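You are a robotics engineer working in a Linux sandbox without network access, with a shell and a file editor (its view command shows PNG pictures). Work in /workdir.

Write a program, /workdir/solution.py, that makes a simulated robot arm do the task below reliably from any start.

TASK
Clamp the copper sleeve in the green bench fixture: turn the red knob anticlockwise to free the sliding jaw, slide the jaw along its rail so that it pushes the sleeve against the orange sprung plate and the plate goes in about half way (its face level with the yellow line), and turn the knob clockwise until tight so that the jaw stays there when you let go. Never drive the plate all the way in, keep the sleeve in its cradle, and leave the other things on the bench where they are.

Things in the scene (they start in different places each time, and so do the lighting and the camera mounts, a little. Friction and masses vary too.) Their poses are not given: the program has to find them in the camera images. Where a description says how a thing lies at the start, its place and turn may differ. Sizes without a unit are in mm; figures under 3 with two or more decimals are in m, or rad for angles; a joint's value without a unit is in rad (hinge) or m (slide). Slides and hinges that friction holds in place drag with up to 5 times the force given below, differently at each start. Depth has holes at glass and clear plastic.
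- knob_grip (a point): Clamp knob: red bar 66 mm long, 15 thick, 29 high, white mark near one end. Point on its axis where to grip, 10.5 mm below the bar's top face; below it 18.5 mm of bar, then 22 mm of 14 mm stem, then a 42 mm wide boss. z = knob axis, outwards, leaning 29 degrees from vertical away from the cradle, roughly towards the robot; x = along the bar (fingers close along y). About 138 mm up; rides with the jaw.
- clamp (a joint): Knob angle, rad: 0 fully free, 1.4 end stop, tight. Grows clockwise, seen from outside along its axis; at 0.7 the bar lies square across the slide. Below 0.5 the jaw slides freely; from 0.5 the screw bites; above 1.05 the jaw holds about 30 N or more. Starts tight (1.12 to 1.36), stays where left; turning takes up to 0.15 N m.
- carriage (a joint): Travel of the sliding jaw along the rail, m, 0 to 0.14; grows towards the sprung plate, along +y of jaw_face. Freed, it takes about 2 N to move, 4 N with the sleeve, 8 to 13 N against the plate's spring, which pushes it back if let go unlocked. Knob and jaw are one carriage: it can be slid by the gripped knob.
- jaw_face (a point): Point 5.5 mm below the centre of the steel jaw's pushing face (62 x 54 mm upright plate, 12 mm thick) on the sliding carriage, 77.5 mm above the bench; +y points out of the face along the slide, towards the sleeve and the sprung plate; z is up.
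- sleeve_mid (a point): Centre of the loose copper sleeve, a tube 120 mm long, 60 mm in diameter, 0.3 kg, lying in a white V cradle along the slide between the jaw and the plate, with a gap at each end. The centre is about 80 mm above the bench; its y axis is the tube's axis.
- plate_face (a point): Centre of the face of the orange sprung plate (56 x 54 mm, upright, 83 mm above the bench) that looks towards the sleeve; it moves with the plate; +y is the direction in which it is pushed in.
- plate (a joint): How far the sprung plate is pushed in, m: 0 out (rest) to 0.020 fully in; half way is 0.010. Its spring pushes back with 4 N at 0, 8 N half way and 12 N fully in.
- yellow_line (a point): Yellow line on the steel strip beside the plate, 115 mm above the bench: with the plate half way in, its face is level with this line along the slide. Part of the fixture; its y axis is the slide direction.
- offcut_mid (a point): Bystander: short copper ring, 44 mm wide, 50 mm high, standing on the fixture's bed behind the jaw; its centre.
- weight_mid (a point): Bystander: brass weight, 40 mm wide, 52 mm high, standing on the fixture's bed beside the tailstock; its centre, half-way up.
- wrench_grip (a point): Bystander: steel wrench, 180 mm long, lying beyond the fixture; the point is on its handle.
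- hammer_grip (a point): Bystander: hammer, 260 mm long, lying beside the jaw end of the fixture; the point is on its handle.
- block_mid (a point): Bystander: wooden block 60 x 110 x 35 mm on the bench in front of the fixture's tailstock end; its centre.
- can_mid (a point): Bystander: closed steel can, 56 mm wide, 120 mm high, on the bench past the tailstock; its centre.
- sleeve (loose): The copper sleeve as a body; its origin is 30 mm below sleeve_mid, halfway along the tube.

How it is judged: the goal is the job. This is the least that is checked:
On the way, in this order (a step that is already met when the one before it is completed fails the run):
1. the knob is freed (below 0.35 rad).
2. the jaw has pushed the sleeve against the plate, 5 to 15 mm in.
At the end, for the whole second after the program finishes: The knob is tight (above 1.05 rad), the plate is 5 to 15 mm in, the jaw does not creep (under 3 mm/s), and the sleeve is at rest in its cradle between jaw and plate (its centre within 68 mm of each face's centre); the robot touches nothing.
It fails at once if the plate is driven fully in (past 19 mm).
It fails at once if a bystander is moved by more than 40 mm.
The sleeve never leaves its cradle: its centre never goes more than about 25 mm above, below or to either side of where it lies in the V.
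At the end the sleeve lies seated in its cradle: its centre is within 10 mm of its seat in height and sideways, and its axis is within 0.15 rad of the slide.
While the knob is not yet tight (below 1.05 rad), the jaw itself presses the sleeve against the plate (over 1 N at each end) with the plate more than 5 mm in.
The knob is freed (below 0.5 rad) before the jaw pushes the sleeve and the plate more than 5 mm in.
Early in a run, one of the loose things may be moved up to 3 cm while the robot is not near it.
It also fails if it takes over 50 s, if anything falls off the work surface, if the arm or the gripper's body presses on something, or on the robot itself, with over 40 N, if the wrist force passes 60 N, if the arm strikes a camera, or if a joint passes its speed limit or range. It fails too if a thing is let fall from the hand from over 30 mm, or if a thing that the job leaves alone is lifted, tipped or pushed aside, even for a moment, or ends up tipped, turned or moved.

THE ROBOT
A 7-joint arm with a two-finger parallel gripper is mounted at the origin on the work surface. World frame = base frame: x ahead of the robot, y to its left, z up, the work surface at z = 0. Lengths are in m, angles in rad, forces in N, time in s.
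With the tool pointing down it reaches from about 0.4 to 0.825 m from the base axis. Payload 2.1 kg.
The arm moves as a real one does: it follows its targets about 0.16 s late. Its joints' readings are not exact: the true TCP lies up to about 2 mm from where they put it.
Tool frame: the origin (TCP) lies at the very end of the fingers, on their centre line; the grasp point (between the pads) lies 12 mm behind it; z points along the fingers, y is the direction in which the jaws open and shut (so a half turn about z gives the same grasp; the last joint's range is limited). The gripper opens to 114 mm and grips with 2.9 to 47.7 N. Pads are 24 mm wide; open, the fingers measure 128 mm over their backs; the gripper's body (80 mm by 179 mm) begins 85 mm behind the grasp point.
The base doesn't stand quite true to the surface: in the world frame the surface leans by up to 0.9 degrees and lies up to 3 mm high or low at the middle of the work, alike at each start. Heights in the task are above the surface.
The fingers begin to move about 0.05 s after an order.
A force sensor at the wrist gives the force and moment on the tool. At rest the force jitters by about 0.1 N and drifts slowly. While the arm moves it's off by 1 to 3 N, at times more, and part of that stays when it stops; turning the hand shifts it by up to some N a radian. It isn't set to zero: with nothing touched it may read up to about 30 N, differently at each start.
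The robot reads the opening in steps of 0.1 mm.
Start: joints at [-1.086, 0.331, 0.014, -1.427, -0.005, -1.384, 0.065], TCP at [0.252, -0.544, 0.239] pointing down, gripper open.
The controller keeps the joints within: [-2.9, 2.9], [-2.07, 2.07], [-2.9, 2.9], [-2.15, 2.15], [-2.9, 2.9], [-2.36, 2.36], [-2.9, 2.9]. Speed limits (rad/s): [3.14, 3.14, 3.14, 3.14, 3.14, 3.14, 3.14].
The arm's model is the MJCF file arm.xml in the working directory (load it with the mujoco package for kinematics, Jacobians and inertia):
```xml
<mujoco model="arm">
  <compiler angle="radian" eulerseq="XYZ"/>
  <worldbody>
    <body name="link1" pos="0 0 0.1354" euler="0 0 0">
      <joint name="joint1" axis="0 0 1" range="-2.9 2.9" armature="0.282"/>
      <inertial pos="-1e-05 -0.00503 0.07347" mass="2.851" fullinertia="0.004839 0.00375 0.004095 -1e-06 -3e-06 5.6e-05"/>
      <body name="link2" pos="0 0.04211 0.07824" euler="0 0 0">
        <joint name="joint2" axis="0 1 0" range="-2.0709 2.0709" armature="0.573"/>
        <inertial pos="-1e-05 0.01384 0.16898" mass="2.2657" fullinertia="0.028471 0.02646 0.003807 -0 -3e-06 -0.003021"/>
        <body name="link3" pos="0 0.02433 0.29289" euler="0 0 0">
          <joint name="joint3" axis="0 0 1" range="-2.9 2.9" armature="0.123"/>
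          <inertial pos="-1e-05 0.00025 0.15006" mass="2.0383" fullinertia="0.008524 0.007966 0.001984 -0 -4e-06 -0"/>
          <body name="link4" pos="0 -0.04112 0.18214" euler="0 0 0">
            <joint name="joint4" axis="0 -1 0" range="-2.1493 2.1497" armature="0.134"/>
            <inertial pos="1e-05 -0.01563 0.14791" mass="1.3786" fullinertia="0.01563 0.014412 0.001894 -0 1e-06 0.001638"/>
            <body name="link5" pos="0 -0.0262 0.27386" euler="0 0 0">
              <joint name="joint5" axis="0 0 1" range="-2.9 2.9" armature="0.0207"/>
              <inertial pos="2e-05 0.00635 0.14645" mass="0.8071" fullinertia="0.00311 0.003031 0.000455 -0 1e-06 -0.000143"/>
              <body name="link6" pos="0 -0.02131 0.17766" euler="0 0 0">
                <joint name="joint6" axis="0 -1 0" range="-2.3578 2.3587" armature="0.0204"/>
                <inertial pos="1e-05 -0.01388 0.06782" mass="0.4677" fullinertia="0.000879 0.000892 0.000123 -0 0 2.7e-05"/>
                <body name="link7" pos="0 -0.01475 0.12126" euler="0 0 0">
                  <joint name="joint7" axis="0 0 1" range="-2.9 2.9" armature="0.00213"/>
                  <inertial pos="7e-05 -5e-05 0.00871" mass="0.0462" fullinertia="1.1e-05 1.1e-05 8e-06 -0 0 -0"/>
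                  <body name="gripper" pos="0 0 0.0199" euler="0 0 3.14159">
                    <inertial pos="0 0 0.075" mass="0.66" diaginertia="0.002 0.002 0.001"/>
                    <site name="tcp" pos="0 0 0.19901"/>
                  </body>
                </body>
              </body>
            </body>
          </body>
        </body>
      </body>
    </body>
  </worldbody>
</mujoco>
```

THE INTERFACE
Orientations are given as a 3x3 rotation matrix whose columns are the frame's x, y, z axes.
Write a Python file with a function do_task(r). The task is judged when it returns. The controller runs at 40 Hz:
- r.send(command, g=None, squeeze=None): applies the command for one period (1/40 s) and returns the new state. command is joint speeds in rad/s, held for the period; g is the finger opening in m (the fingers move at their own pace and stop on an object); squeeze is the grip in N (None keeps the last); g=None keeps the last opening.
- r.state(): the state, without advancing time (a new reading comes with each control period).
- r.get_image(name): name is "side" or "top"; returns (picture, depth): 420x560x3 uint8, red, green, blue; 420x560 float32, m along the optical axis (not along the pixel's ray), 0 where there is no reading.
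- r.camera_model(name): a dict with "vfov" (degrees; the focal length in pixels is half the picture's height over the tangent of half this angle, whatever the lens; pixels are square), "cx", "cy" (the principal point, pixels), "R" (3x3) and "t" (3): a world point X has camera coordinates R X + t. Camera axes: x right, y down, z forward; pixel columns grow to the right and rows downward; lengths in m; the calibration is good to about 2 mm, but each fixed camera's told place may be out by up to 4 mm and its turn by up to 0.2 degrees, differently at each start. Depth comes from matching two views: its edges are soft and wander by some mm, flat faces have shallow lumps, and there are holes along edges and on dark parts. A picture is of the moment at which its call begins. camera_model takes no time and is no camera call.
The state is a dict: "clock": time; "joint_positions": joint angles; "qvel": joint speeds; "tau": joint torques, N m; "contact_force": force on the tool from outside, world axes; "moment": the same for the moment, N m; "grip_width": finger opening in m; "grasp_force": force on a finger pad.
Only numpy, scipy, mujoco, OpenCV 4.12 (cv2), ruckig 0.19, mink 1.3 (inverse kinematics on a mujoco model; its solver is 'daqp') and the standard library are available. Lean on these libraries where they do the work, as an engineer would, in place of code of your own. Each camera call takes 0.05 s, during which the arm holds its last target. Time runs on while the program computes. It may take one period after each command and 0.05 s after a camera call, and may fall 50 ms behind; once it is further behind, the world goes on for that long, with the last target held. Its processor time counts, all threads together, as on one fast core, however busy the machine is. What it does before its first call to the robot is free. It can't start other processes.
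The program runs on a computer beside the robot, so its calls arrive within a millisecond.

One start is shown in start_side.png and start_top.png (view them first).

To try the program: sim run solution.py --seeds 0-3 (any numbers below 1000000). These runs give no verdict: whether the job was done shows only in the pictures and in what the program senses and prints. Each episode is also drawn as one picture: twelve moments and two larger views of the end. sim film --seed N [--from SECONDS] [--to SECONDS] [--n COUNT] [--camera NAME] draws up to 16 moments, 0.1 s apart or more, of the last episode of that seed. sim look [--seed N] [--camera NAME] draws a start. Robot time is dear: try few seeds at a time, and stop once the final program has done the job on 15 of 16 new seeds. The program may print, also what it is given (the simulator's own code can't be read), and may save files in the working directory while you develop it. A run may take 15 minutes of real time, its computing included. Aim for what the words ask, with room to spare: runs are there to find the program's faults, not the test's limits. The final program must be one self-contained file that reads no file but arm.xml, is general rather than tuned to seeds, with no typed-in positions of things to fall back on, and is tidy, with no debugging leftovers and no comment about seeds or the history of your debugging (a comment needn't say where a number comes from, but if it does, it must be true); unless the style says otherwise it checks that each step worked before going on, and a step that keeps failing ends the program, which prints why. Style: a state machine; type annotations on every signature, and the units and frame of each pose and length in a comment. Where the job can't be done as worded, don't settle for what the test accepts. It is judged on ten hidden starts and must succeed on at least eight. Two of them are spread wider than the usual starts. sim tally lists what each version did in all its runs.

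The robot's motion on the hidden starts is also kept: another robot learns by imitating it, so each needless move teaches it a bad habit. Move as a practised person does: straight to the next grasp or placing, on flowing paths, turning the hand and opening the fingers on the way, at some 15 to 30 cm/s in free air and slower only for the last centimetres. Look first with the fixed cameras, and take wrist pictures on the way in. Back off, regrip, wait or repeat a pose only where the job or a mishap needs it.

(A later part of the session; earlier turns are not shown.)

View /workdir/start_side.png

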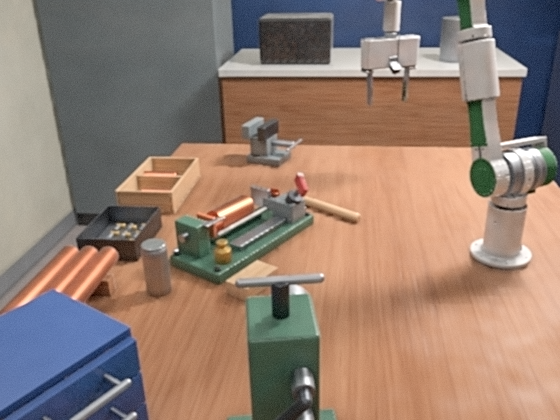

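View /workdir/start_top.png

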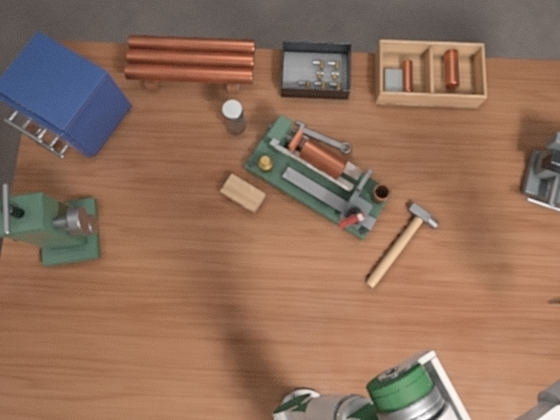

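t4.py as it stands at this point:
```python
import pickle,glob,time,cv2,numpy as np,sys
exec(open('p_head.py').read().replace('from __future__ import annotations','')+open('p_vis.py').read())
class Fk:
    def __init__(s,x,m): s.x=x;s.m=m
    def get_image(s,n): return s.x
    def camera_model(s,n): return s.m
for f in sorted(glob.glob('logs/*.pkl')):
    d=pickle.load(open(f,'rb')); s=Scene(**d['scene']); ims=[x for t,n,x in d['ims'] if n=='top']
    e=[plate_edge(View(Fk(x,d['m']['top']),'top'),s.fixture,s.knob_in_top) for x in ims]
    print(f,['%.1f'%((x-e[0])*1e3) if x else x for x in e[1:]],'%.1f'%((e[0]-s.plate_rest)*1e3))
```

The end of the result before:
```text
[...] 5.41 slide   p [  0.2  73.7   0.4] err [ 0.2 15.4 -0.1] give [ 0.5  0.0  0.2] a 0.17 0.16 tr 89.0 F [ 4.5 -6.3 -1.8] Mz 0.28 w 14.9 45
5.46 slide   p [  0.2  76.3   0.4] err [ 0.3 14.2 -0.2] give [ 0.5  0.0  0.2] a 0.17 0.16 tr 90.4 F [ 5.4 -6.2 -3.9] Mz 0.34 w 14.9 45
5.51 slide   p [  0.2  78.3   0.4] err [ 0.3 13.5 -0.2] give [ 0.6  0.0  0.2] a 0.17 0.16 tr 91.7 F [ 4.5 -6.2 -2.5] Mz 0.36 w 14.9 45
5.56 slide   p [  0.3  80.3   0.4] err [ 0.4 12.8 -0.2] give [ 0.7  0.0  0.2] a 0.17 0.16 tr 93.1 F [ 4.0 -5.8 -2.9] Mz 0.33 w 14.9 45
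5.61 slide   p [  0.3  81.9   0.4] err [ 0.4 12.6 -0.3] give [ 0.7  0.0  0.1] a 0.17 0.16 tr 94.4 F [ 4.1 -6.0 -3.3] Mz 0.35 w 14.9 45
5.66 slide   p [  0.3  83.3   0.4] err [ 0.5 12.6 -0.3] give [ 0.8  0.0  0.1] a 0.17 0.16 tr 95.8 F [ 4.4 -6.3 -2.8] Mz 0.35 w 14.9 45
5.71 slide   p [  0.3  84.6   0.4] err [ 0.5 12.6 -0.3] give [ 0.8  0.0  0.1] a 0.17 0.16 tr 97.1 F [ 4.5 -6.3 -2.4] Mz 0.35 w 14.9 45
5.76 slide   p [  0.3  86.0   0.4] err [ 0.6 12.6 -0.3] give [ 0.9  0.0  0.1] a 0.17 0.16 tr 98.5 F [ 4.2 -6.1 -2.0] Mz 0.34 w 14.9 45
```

```bash
cd /workdir; cat > t5.py <<'E'
from solution import *
import pickle,glob
class Fk:
    def __init__(s,x,m): s.x=x;s.m=m
    def get_image(s,n): return s.x
    def camera_model(s,n): return s.m
for f in sorted(glob.glob('logs/*.pkl')):
    d=pickle.load(open(f,'rb')); s=Scene(**d['scene']); ims=[x for t,n,x in d['ims'] if n=='side']
    a=[fit_bar(View(Fk(x,d['m']['side']),'side'),s.fixture,s.knob+k*(s.travel_to_touch()+.01)*s.fixture[:,1])[1] for k,x in ((0,ims[0]),(1,ims[-1]))]
    print('top start %.2f side start %.2f side end %.2f'%(s.knob_angle,*a))
E
python t5.py
cat p_head.py p_vis.py p_mot.py p_dev.py > inj.py; cat >> inj.py <<'E'
_sv=survey; N=[0]
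def survey(a,b):
    s=_sv(a,b); N[0]+=1
    if N[0]==1: s.knob=s.knob+[0,0,.045]
    return s
_s2=Job.slide; C=[0]
def slide2(self):
    global PUSH_GOAL
    C[0]+=1; PUSH_GOAL=0.014 if C[0]==1 else 0.009
    return _s2(self)
slide2.__code__=slide2.__code__.replace(co_name='slide'); Job.slide=slide2
E
sim run inj.py --seeds 12-13; cat solution.py
```

```text
top start 1.17 side start 1.14 side end 1.30
top start 1.24 side start 1.27 side end 1.33
top start 1.19 side start 0.88 side end 0.94
top start 1.33 side start 1.31 side end 1.32
seed 12: ran (22.57 s, 0.75 s of it while the program computed)
  peaks (forces smoothed over 0.04 s; joint_speed as a share of its limit): {'wrist_N': 17.99, 'joint_speed': 0.36}
  printed:
    GRASP failed: the fingers stopped 0 mm apart
    knob [ 0.5835 -0.0431  0.1381] yaw 7 a0 1.17 touch 80.0 pitch 0.08 origin -3.4 freed -2.7 [-0.4738 -0.0601  0.717 ]
    t 14.43 seen 0.5 felt 2.3 ang 0.17 Fy -11.1
    t 14.66 seen 4.0 felt 5.5 ang 0.17 Fy -11.8
    t 15.31 seen 13.5 felt 15.1 ang 0.17 Fy -15.5
    t 16.71 seen 15.6 felt 15.5 ang 1.32 Fy 0.6
    TIGHTEN failed: the plate is 15.6 mm in with the knob tight
    knob [ 0.5835 -0.0431  0.1381] yaw 7 a0 1.17 touch 80.0 pitch 0.08 origin -3.4 freed 88.8 [ 0.7252 -7.0889  0.5293]
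    t 17.86 seen 8.3 felt 9.2 ang 0.30 Fy -1.9
    t 18.23 seen 8.0 felt 9.1 ang 0.18 Fy -3.0
    t 19.63 seen 8.0 felt 8.0 ang 1.31 Fy -1.0
    Clamped, with the plate 8.0 mm in.
    logs/218503614.pkl
seed 13: ran (22.3 s, 0.53 s of it while the program computed)
  peaks (forces smoothed over 0.04 s; joint_speed as a share of its limit): {'wrist_N': 16.38, 'joint_speed': 0.35}
  printed:
    GRASP failed: the fingers stopped 0 mm apart
    knob [ 0.584  -0.0428  0.1379] yaw 11 a0 1.33 touch 95.1 pitch 0.10 origin -2.6 freed -2.5 [-0.2089 -0.0042  1.0839]
    t 14.51 seen 3.4 felt 2.4 ang 0.17 Fy -10.0
    t 15.18 seen 13.3 felt 12.6 ang 0.17 Fy -13.6
    t 16.58 seen 13.5 felt 12.2 ang 1.33 Fy -0.0
    TIGHTEN failed: the plate is 13.5 mm in with the knob tight
    knob [ 0.584  -0.0428  0.1379] yaw 11 a0 1.33 touch 95.1 pitch 0.10 origin -2.6 freed 102.6 [ 0.8558 -6.8922  0.625 ]
    t 17.73 seen 8.2 felt 7.0 ang 0.30 Fy -3.6
    t 18.13 seen 8.0 felt 6.8 ang 0.18 Fy -5.2
    t 19.53 seen 7.9 felt 6.6 ang 1.33 Fy -0.3
    Clamped, with the plate 7.8 mm in.
    logs/218504007.pkl
seed 12 drawn, picture: /workdir/pics/film_28_12.png
seed 13 drawn, picture: /workdir/pics/film_28_13.png
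2 run
"""Clamp the copper sleeve in the bench fixture.

The fixed cameras give the knob, the slide direction and the sprung plate. The hand grips the
knob once and, without letting go, frees it, slides the jaw until the top camera shows the plate
half way in, and tightens it again.

Units are m, rad, N and s. Frames:
  world    the robot's base frame
  fixture  x across the slide (from the knob towards the cradle), y along the slide towards the
           plate, z up from the bench
  knob     origin at the grip point, x along the bar, z outwards along the knob's axis
  tool     origin at the TCP, z along the fingers, y the way the fingers close
"""
from __future__ import annotations

from collections import deque
from dataclasses import dataclass
from enum import Enum, auto
from typing import Any, Callable

import cv2
import mink
import mujoco
import numpy as np
import ruckig
from scipy import interpolate, ndimage, optimize
from scipy.spatial.transform import Rotation

Array = np.ndarray
Pose = tuple[Array, Array]          # position (m) and axes (3 x 3), both in the world

# The fixture (m, rad).
KNOB_HEIGHT = 0.138                 # grip point above the bench
KNOB_LEAN = np.radians(29.0)        # knob axis from the vertical, towards fixture -x
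BAR_LOW = np.array([-0.033, -0.0075, -0.0185])   # corners of the bar, knob frame
BAR_HIGH = np.array([0.033, 0.0075, 0.0105])
BAR_THICKNESS = 0.015
MARK_X = (0.018, 0.031)             # extent of the white mark along the bar, knob frame
KNOB_SQUARE = 0.7                   # knob angle with the bar square across the slide
KNOB_START = (1.12, 1.36)           # range of the knob angle at the start
PLATE_TOP = 0.110                   # top of the plate above the bench
RAIL_TOP = 0.040                    # rough height of the bed and rail edges above the bench
KNOB_TO_CRADLE = 0.116              # grip point to the sleeve's axis, fixture x
KNOB_TO_JAW = 0.030                 # grip point to the jaw's face, fixture y
SLEEVE_LENGTH = 0.120
PLATE_THICKNESS = 0.012
PLATE_GOAL = 0.010                  # half way in
CARRIAGE_TRAVEL = 0.140

# The job (m, rad, N).
KNOB_FREE = 0.17                    # knob angle to turn to for sliding
KNOB_FREED = 0.32                   # the knob counts as freed below this
KNOB_HOLDS = 0.85                   # above this the screw carries the spring's push
KNOB_TIGHT = 1.34                   # knob angle to turn to for clamping, just short of the stop
KNOB_TIGHTENED = 1.25               # the knob counts as tight above this
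PUSH_GOAL = PLATE_GOAL - 0.001      # the plate creeps in a little more while the knob is turned
PUSH_TOLERANCE = 0.0015             # error in the plate's depth accepted before tightening
FINAL_TOLERANCE = 0.003             # and after it
OPENING = 0.052                     # finger opening round the bar
EASE_SPEED = 0.027                  # m/s, while pushing the plate in
SQUEEZE = 45.0
FORCE_LIMIT = 38.0                  # on the tool while it pushes the jaw
ATTEMPTS = 3

# The arm (m, rad, s).
PERIOD = 0.025
LAG_PERIODS = 7                     # how late the arm follows its targets
START_JOINTS = np.array([-1.086, 0.331, 0.014, -1.427, -0.005, -1.384, 0.065])
SHOULDER = np.array([0.0, 0.0, 0.214])   # world
WRIST_TO_GRASP = 0.328
LEAST_REACH = 0.485                 # shoulder to wrist, with the elbow clear of its limit
PAD_DEPTH = 0.012                   # grasp point behind the TCP
PUSH_SHARE = 0.7                    # part of a push that the plate takes; the arm bends by the rest
MOST_BEND = 0.020                   # allowance for the arm's bending until the plate is seen to move
HIDDEN_BEND = 0.003                 # bending under the push that the joint readings do not show
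YIELD = np.array([0.0004, 0.002, 0.0004])   # m/s per N with which the hand gives way, fixture


class StepFailed(Exception):
    """A step did not work; the message says why."""


def unit(v: Array) -> Array:
    return v / np.linalg.norm(v)


def turn(axis: str, angle: float) -> Array:
    """Rotation matrix for `angle` (rad) about a coordinate axis."""
    return Rotation.from_euler(axis, angle).as_matrix()


def knob_rotation(fixture: Array, angle: float) -> Array:
    """Knob axes in the world, from the fixture's axes (world) and the knob angle (rad)."""
    return fixture @ turn("y", -KNOB_LEAN) @ turn("z", KNOB_SQUARE - angle)


# ---------------------------------------------------------------------------- seeing

class View:
    """One picture of a fixed camera, with its depth and calibration."""

    def __init__(self, r: Any, name: str) -> None:
        picture, self.depth = r.get_image(name)     # depth: m along the optical axis
        model = r.camera_model(name)
        self.rgb = picture.astype(np.float32)
        self.R, self.t = np.asarray(model["R"]), np.asarray(model["t"])   # world -> camera
        self.eye = -self.R.T @ self.t               # m, world
        self.focal = 0.5 * picture.shape[0] / np.tan(np.radians(model["vfov"]) / 2)   # pixels
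        self.centre = np.array([model["cx"], model["cy"]])

    def project(self, points: Array) -> Array:
        """Pixels (column, row) of points given in m, world."""
        camera = points @ self.R.T + self.t
        return self.focal * camera[..., :2] / camera[..., 2:] + self.centre

    def cloud(self) -> Array:
        """The point (m, world) seen at each pixel; NaN where there is no depth."""
        rows, columns = np.indices(self.depth.shape)
        depth = np.where(self.depth > 0, self.depth, np.nan)
        rays = np.stack([(columns - self.centre[0]) / self.focal,
                         (rows - self.centre[1]) / self.focal, np.ones(depth.shape)], -1)
        return (rays * depth[..., None]) @ self.R + self.eye

    def sample(self, image: Array, grid: Array) -> Array:
        """Values of `image` where a 2-D grid of points (m, world) appears."""
        pixels = self.project(grid).astype(np.float32)
        return cv2.remap(image, pixels, None, cv2.INTER_CUBIC, borderMode=cv2.BORDER_REPLICATE)

    def mix(self, red: float, green: float, blue: float) -> Array:
        """A weighted sum of the colour channels."""
        return self.rgb @ np.array([red, green, blue], np.float32)


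@dataclass
class Scene:
    fixture: Array       # fixture axes, world
    knob: Array          # grip point at the start: m, world
    knob_in_top: Array   # the same point on the top camera's sight line: m, world
    knob_angle: float    # rad
    plate_rest: float    # back edge of the unloaded plate from the knob: m, fixture y

    def travel_to_touch(self) -> float:
        """Carriage travel (m) after which the jaw has brought the sleeve up to the plate."""
        return self.plate_rest - PLATE_THICKNESS - SLEEVE_LENGTH - KNOB_TO_JAW

    def plate_depth(self, top: View) -> float | None:
        """How far in (m) the plate is in a picture of the top camera; None if it is hidden."""
        edge = plate_edge(top, self.fixture, self.knob_in_top)
        return None if edge is None else edge - self.plate_rest


def plane_grid(origin: Array, axes: Array, xs: Array, ys: Array) -> Array:
    """Points (m, world) at offsets `xs` by `ys` (m) from `origin` (m, world) along `axes`."""
    return origin + xs[:, None, None] * axes[:, 0] + ys[None, :, None] * axes[:, 1]


def bench_normal(cloud: Array) -> Array:
    """Upward normal (world) of the bench, from a point cloud (m, world)."""
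    points = cloud[::4, ::4].reshape(-1, 3)
    points = points[(np.abs(points[:, 2]) < 0.03) & (np.linalg.norm(points, axis=1) < 0.9)]
    if len(points) < 500:
        raise StepFailed("the bench is not in view")
    for _ in range(4):
        terms = np.c_[points[:, :2], np.ones(len(points))]
        plane = np.linalg.lstsq(terms, points[:, 2], rcond=None)[0]
        misfit = terms @ plane - points[:, 2]
        points = points[np.abs(misfit) < 2.5 * misfit.std()]
    return unit(np.array([-plane[0], -plane[1], 1.0]))


def rough_knob(view: View, cloud: Array) -> Array:
    """Middle (m, world) of the reddest patch at about the knob's height."""
    # The mix is near zero for copper and wood, which have less blue than green.
    redness = cv2.GaussianBlur(view.mix(1, -3, 2) / (view.mix(1, 1, 1) + 60), (0, 0), 1.5)
    at_height = np.abs(cloud[..., 2] - KNOB_HEIGHT) < 0.04
    in_reach = np.linalg.norm(cloud[..., :2], axis=-1) < 0.9
    redness = np.where(at_height & in_reach, redness, 0)
    peak = np.unravel_index(redness.argmax(), redness.shape)
    if redness[peak] < 0.05:
        raise StepFailed("no red knob in view")
    near = np.linalg.norm(cloud - cloud[peak], axis=-1) < 0.06
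    return cloud[near & (redness > 0.5 * redness[peak])].mean(0)


def fixture_axes(top: View, cloud: Array, knob: Array) -> Array:
    """Fixture axes (world) from the long edges of the green bed round `knob` (m, world)."""
    up = bench_normal(cloud)
    greenness = top.mix(-1, 1, 0)
    bed = cloud[(greenness > 4) & (np.linalg.norm(cloud - knob, axis=-1) < 0.38)
                & (cloud[..., 2] < KNOB_HEIGHT)]
    if len(bed) < 300:
        raise StepFailed("no green fixture beside the red knob")
    middle = np.median(bed, axis=0)
    first = unit(np.cross(middle - knob, up))
    level = np.column_stack([first, np.cross(up, first), up])
    origin = knob - (KNOB_HEIGHT - RAIL_TOP) * up
    origin += level[:, :2] @ level[:, :2].T @ (middle - origin)
    across, along = np.arange(-0.11, 0.11, 0.0015), np.arange(-0.15, 0.15, 0.004)
    greenness = np.maximum(greenness, -10)

    def blur(yaw: float) -> float:
        grid = plane_grid(origin, level @ turn("z", yaw), across, along)
        return -float(np.sum(np.diff(top.sample(greenness, grid).mean(1)) ** 2))

    coarse = min(np.arange(-0.1, 0.8, 0.03), key=blur)
    fine = optimize.minimize_scalar(blur, bounds=(coarse - 0.03, coarse + 0.03),
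                                    method="bounded", options={"xatol": 5e-4})
    return level @ turn("z", fine.x)


def bar_faces(eye: Array) -> list[Array]:
    """Corners (m, knob frame) of the white mark and of the bar's faces seen from `eye` (ditto)."""
    def face(axis: int, low: Array, high: Array) -> Array:
        corners = np.tile(high if eye[axis] > 0 else low, (4, 1))
        a, b = (axis + 1) % 3, (axis + 2) % 3
        corners[:, a] = low[a], high[a], high[a], low[a]
        corners[:, b] = low[b], low[b], high[b], high[b]
        return corners

    mark = face(2, np.r_[MARK_X[0], BAR_LOW[1:]], np.r_[MARK_X[1], BAR_HIGH[1:]])
    return [mark] + [face(axis, BAR_LOW, BAR_HIGH) for axis in range(3)]


def soft_polygon(corners: Array, pixels: Array) -> Array:
    """How much of each pixel a convex quadrilateral (pixels) covers, blurred as colours are."""
    edges = np.roll(corners, -1, axis=0) - corners
    normals = edges[:, ::-1] * [1, -1] / np.linalg.norm(edges, axis=1, keepdims=True)
    normals *= np.sign(np.sum((corners.mean(0) - corners) * normals, axis=1, keepdims=True))
    inside = 0.5 + 0.5 * np.tanh(0.65 * (pixels @ normals.T - np.sum(corners * normals, axis=1)))
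    return (inside[:, 0] + inside[:, 2] - 1) * (inside[:, 1] + inside[:, 3] - 1)


def fit_bar(view: View, fixture: Array, guess: Array) -> tuple[Array, float]:
    """Match the bar's shape to the red in one view, starting from `guess` (m, world).

    Returns the direction (world) from the camera to the grip point, and the knob angle (rad).
    """
    span = np.arange(-22, 23)
    pixels = np.stack(np.meshgrid(span, span), -1).reshape(-1, 2)
    pixels = pixels + np.round(view.project(guess)).astype(int)
    pixels = np.clip(pixels, 0, np.array(view.depth.shape[::-1]) - 1)
    redness = np.maximum(view.mix(1, -2, 1)[pixels[:, 1], pixels[:, 0]], 0)
    start = float(np.mean(KNOB_START))
    faces = bar_faces(knob_rotation(fixture, start).T @ (view.eye - guess))

    def misfit(p: Array) -> Array:
        point, rotation = guess + p[:2] @ view.R[:2], knob_rotation(fixture, p[2])
        mark, end, side, top = (soft_polygon(view.project(point + face @ rotation.T), pixels)
                                for face in faces)
        shapes = np.column_stack([end, side, top - mark, np.ones(len(pixels))])
        return shapes @ optimize.nnls(shapes, redness)[0] - redness

    fit = optimize.least_squares(misfit, [0, 0, start], x_scale=[0.002, 0.002, 0.08],
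                                 ftol=1e-3, max_nfev=15)
    if np.var(fit.fun) > 0.4 * np.var(redness):
        raise StepFailed("the red patch does not have the knob's shape")
    return unit(guess + fit.x[:2] @ view.R[:2] - view.eye), float(fit.x[2])


def locate_knob(eyes: list[Array], rays: list[Array]) -> Array:
    """The grip point (m, world) that best suits the sight lines (m, world) and its known height."""
    across = [np.eye(3) - np.outer(ray, ray) for ray in rays]
    height = np.diag([0.0, 0.0, 1.0])
    return np.linalg.solve(sum(across) + height,
< truncated lines 303-385 >
...te["contact_force"])

    def tare(self) -> None:
        self.force_zero = np.array(self.state["contact_force"])

    def force(self) -> Array:
        """Force on the tool since the last tare: N, world."""
        return self.state["contact_force"] - self.force_zero

    def width(self) -> float:
        """The finger opening, m."""
        return float(self.state["grip_width"])

    def pose(self) -> Pose:
        """The TCP pose (m, world) according to the joint readings."""
        self.reading.update(np.array(self.state["joint_positions"]))
        return tcp_pose(self.reading)

    def step(self, pose: Pose, opening: float) -> None:
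        """Spend one period heading for a TCP pose (m, world) and a finger opening (m)."""
        self.tool.set_target(mink.SE3.from_rotation_and_translation(
            mink.SO3.from_matrix(pose[1]), pose[0]))
        speeds = mink.solve_ik(self.target, [self.tool, self.posture], PERIOD, "daqp",
                               damping=1e-6, limits=self.limits)
        self.target.integrate_inplace(speeds, PERIOD)
        self.state = self.r.send(speeds, g=opening, squeeze=SQUEEZE)

    def fly(self, via: list[Array], end: Pose, careful: float = 0.0) -> None:
        """Move with open fingers to `end` (m, world) on a curve drawn towards `via` (m, world).

        The last `careful` m are slower, with the hand already turned and watching for contact.
        """
        start, rotation = tcp_pose(self.target)
        points = arc(np.array([start, *via, end[0]]))
        lengths = np.r_[0, np.cumsum(np.linalg.norm(np.diff(points, axis=0), axis=1))]
        swing = Rotation.from_matrix(rotation.T @ end[1]).as_rotvec()
        along = Glide(0.0, 0.7, 4.0)
        careful_from = lengths[-1] - careful
        along.aim(careful_from, 0.30, 0.13 if careful else 0.0)
        while along.value < lengths[-1] - 1e-6:
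            distance = along.advance()
            share = min(distance / max(careful_from, 0.01), 1.0)
            turned = Rotation.from_rotvec(share ** 2 * (3 - 2 * share) * swing).as_matrix()
            position = np.array([np.interp(distance, lengths, axis) for axis in points.T])
            self.step((position, rotation @ turned), OPENING)
            if distance < careful_from or not careful:
                self.tare()
            elif np.linalg.norm(self.force()) > 15.0:
                raise StepFailed("the hand touched something on its way in")
            else:
                along.aim(lengths[-1], 0.13)

    def let_go(self, distance: float) -> None:
        """Open the fingers and, once they are clear, draw the hand back by `distance` (m)."""
        position, rotation = tcp_pose(self.target)
        for _ in range(20):
            if self.width() > BAR_THICKNESS + 0.006:
                break
            self.step((position, rotation), OPENING)
        end = position - distance * rotation[:, 2], rotation
        self.fly([], end)
        for _ in range(LAG_PERIODS):
            self.step(end, OPENING)


class Glide:
    """One coordinate that moves smoothly to a goal, which may change on the way."""

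    def __init__(self, start: float, acceleration: float, jerk: float) -> None:
        self.planner = ruckig.Ruckig(1, PERIOD)
        self.plan, self.output = ruckig.InputParameter(1), ruckig.OutputParameter(1)
        self.plan.current_position = [start]
        self.plan.max_acceleration, self.plan.max_jerk = [acceleration], [jerk]
        self.value = start
        self.recent = deque([start] * LAG_PERIODS, maxlen=LAG_PERIODS)
        self.aim(start, 1.0)

    def aim(self, goal: float, speed: float, passing_speed: float = 0.0) -> None:
        """Head for `goal` at up to `speed`, to stop there or go through at `passing_speed`."""
        self.goal = goal
        self.plan.target_position, self.plan.max_velocity = [goal], [speed]
        self.plan.target_velocity = [passing_speed]

    def advance(self) -> float:
        self.planner.update(self.plan, self.output)
        self.output.pass_to_input(self.plan)
        self.value = self.output.new_position[0]
        self.recent.append(self.value)
        return self.value

    def lagged(self) -> float:
        """The earlier value that the arm is acting on by now."""
        return self.recent[0]

    def settled(self) -> bool:
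        """Whether the goal is reached and the arm has had time to follow."""
        return max(abs(self.goal - self.value), abs(self.goal - self.lagged())) < 1e-6


def hand_in_knob(scene: Scene, now: Pose) -> Array:
    """Tool axes in the knob frame for the grip, for a TCP that is at `now` (m, world).

    The hand lies along the knob's axis if it can. When that would fold the elbow too far, it is
    pitched along the bar towards the vertical, which leaves the pads flat on the bar.
    """
    for pitch in np.arange(0.0, 0.62, 0.02):
        hand = turn("y", pitch) @ turn("x", np.pi)
        wrists = [scene.knob + travel * scene.fixture[:, 1]
                  - WRIST_TO_GRASP * knob_rotation(scene.fixture, angle) @ hand[:, 2]
                  for travel in (0.0, scene.travel_to_touch())
                  for angle in (KNOB_FREE, KNOB_SQUARE, KNOB_TIGHT)]
        if np.linalg.norm(np.array(wrists) - SHOULDER, axis=1).min() > LEAST_REACH:
            break
    square = knob_rotation(scene.fixture, KNOB_SQUARE) @ hand
    # Of the two equal grips, take the one that faces as the hand does once the base has swung.
    swing = np.arctan2(scene.knob[1], scene.knob[0]) - np.arctan2(now[0][1], now[0][0])
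    return hand if square[:, 1] @ turn("z", swing) @ now[1][:, 1] > 0 else hand @ turn("z", np.pi)


class Grip:
    """The hand on the knob, steered by knob angle and carriage travel and yielding to force."""

    def __init__(self, arm: Arm, scene: Scene) -> None:
        self.arm, self.scene = arm, scene
        self.hand = hand_in_knob(scene, arm.pose())
        self.angle = Glide(scene.knob_angle, 6.0, 50.0)   # rad
        self.travel = Glide(0.0, 0.5, 5.0)                # m from the carriage's start, fixture y
        self.give = np.zeros(3)                           # m yielded so far, fixture

    def pose(self) -> Pose:
        """The TCP target (m, world)."""
        rotation = knob_rotation(self.scene.fixture, self.angle.value) @ self.hand
        shift = self.scene.fixture @ (self.give + [0.0, self.travel.value, 0.0])
        return self.scene.knob + shift + PAD_DEPTH * rotation[:, 2], rotation

    def felt_angle(self) -> float:
        """The knob angle (rad) according to the joint readings."""
        square = knob_rotation(self.scene.fixture, KNOB_SQUARE)
        knob = square.T @ self.arm.pose()[1] @ self.hand.T
        return KNOB_SQUARE - float(np.arctan2(knob[1, 0], knob[0, 0]))

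    def felt_place(self) -> float:
        """The grasp point according to the joint readings: m from the knob's start, fixture y."""
        position, rotation = self.arm.pose()
        return float(self.scene.fixture[:, 1]
                     @ (position - PAD_DEPTH * rotation[:, 2] - self.scene.knob))

    def force(self) -> Array:
        """Force on the tool: N, fixture."""
        return self.scene.fixture.T @ self.arm.force()

    def has_bar(self) -> bool:
        return abs(self.arm.width() - BAR_THICKNESS) < 0.003

    def step(self, pushing: bool) -> None:
        """One period with the fingers shut; the hand does not yield along the slide if pushing."""
        force = self.force()
        if pushing and np.linalg.norm(force) > FORCE_LIMIT:
            raise StepFailed(f"the fixture resists with {np.linalg.norm(force):.0f} N")
        excess = force - np.clip(force, -1.5, 1.5)
        self.give += PERIOD * YIELD * excess * [1.0, 0.0 if pushing else 1.0, 1.0]
        self.angle.advance()
        self.travel.advance()
        self.arm.step(self.pose(), 0.0)

    def work_until(self, done: Callable[[], bool], pushing: bool, what: str) -> None:
        """Keep moving the held knob until `done`; `what` names the result waited for."""
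        for _ in range(round(4.0 / PERIOD)):
            if not self.has_bar():
                raise StepFailed(f"the knob slipped in the fingers before {what}")
            if done():
                return
            self.step(pushing)
        raise StepFailed(f"time ran out before {what}")


# ---------------------------------------------------------------------------- the job

class State(Enum):
    LOOK = auto()
    REACH = auto()
    GRASP = auto()
    WITHDRAW = auto()
    FREE = auto()
    SLIDE = auto()
    TIGHTEN = auto()
    RELEASE = auto()
    DONE = auto()
    FAILED = auto()


class Job:
    """The state machine. Each state's method checks its own result and returns the next state."""

    scene: Scene
    grip: Grip
    origin: float   # the grip's felt place with the carriage at its start: m, fixture y

    def __init__(self, r: Any, model: mujoco.MjModel) -> None:
        self.r = r
        self.arm = Arm(r, model)
        self.home = tcp_pose(self.arm.target)   # m, world; out of both cameras' way
        self.failures = dict.fromkeys(State, 0)

    def run(self) -> None:
        # For each state: what it does, and where to take up the work again if that fails.
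        steps: dict[State, tuple[Callable[[], State], State]] = {
            State.LOOK: (self.look, State.LOOK),
            State.REACH: (self.reach, State.WITHDRAW),
            State.GRASP: (self.grasp, State.WITHDRAW),
            State.WITHDRAW: (self.withdraw, State.FAILED),
            State.FREE: (self.free, State.FREE),
            State.SLIDE: (self.slide, State.FREE),
            State.TIGHTEN: (self.tighten, State.FREE),
            State.RELEASE: (self.release, State.FAILED),
        }
        state = State.LOOK
        while state not in (State.DONE, State.FAILED):
            step, recovery = steps[state]
            try:
                state = step()
            except StepFailed as failure:
                print(f"{state.name} failed: {failure}")
                self.failures[state] += 1
                state = recovery if self.failures[state] < ATTEMPTS else State.FAILED
        if state is State.FAILED:
            print("Giving up.")
            if self.arm.width() < OPENING - 0.005:
                self.arm.let_go(0.07)

    def look(self) -> State:
        self.scene = survey(View(self.r, "top"), View(self.r, "side"))
        self.grip = Grip(self.arm, self.scene)
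        return State.REACH

    def reach(self) -> State:
        position, rotation = self.grip.pose()
        via = [position - height * rotation[:, 2] for height in (0.14, 0.075)]
        self.arm.fly(via, (position, rotation), careful=0.045)
        if np.linalg.norm(tcp_pose(self.arm.target)[0] - position) > 0.003:
            raise StepFailed("the knob is out of reach")
        return State.GRASP

    def grasp(self) -> State:
        for _ in range(round(1.0 / PERIOD)):
            if self.arm.width() > OPENING - 0.016:
                self.arm.tare()
            self.grip.step(pushing=False)
            if self.grip.has_bar() and self.arm.state["grasp_force"] > 0.7 * SQUEEZE:
                self.origin = self.grip.felt_place()
                return State.FREE
        raise StepFailed(f"the fingers stopped {1000 * self.arm.width():.0f} mm apart")

    def withdraw(self) -> State:
        """After a missed grasp, clear the cameras' view for another look."""
        self.arm.let_go(0.08)
        self.arm.fly([], self.home)
        return State.LOOK

    def free(self) -> State:
        grip = self.grip
        grip.travel.aim(grip.travel.value, 0.05)
        grip.angle.aim(KNOB_FREE, 1.4)
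        grip.work_until(lambda: grip.felt_angle() < KNOB_FREED, False, "the knob was free")
        return State.SLIDE

    def felt_depth(self) -> float:
        """How far in (m) the plate should be from the hand's travel; negative before it is met."""
        return self.grip.felt_place() - self.origin - self.scene.travel_to_touch() - HIDDEN_BEND

    def plate_depth(self) -> float:
        """How far in (m) the plate is: seen from above, or else judged from the hand's travel."""
        felt = max(self.felt_depth(), 0.0)
        seen = self.scene.plate_depth(View(self.r, "top"))
        if seen is None or abs(seen - felt) > 0.009:
            print("The plate is not in clear view; going by the hand's travel.")
            return felt
        return seen

    def slide(self) -> State:
        """Run the jaw up to the plate, then ease the plate in, correcting the goal by sight."""
        grip, travel = self.grip, self.grip.travel
        touch = self.scene.travel_to_touch() + self.origin - grip.give[1]
        goal = touch + PUSH_GOAL + MOST_BEND
        near = touch + 0.005   # the hand trails its target, so the plate is not met yet
        if travel.value < near - 0.005:
            travel.aim(near, 0.12, EASE_SPEED)
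            grip.work_until(lambda: travel.value >= near, True, "the jaw neared the plate")
        look_at = 0.002   # felt depth (m) at which to take the next picture on the move
        for _ in range(8):
            travel.aim(goal, EASE_SPEED)
            grip.work_until(lambda: travel.settled() or self.felt_depth() > look_at, True,
                            "the plate moved")
            depth = self.plate_depth()
            if travel.settled() and abs(depth - PUSH_GOAL) < PUSH_TOLERANCE:
                return State.TIGHTEN
            goal = travel.lagged() + (PUSH_GOAL - max(depth, 0.0)) / PUSH_SHARE
            look_at = self.felt_depth() + 0.003 if depth < 0.001 else np.inf
        raise StepFailed(f"the plate stays {1000 * depth:.1f} mm in")

    def tighten(self) -> State:
        """Keep pushing until the screw holds the jaw, then let the arm relax while it finishes."""
        grip = self.grip
        grip.angle.aim(KNOB_TIGHT, 1.4)
        grip.work_until(lambda: grip.felt_angle() > KNOB_HOLDS, True, "the screw bit")
        grip.travel.aim(grip.felt_place() - grip.give[1], 0.04)
        grip.work_until(lambda: grip.angle.settled() and grip.felt_angle() > KNOB_TIGHTENED
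                        and abs(grip.force()[1]) < 5.0, False, "the knob was tight")
        depth = self.plate_depth()
        if abs(depth - PLATE_GOAL) > FINAL_TOLERANCE:
            raise StepFailed(f"the plate is {1000 * depth:.1f} mm in with the knob tight")
        return State.RELEASE

    def release(self) -> State:
        self.arm.let_go(0.07)
        depth = self.scene.plate_depth(View(self.r, "top"))
        if depth is None:
            print("Clamped, but the plate is not in view for a last check.")
        elif abs(depth - PLATE_GOAL) > FINAL_TOLERANCE + 0.001:
            raise StepFailed(f"the plate is {1000 * depth:.1f} mm in after letting go")
        else:
            print(f"Clamped, with the plate {1000 * depth:.1f} mm in.")
        return State.DONE


def do_task(r: Any) -> None:
    Job(r, mujoco.MjModel.from_xml_path("arm.xml")).run()
```

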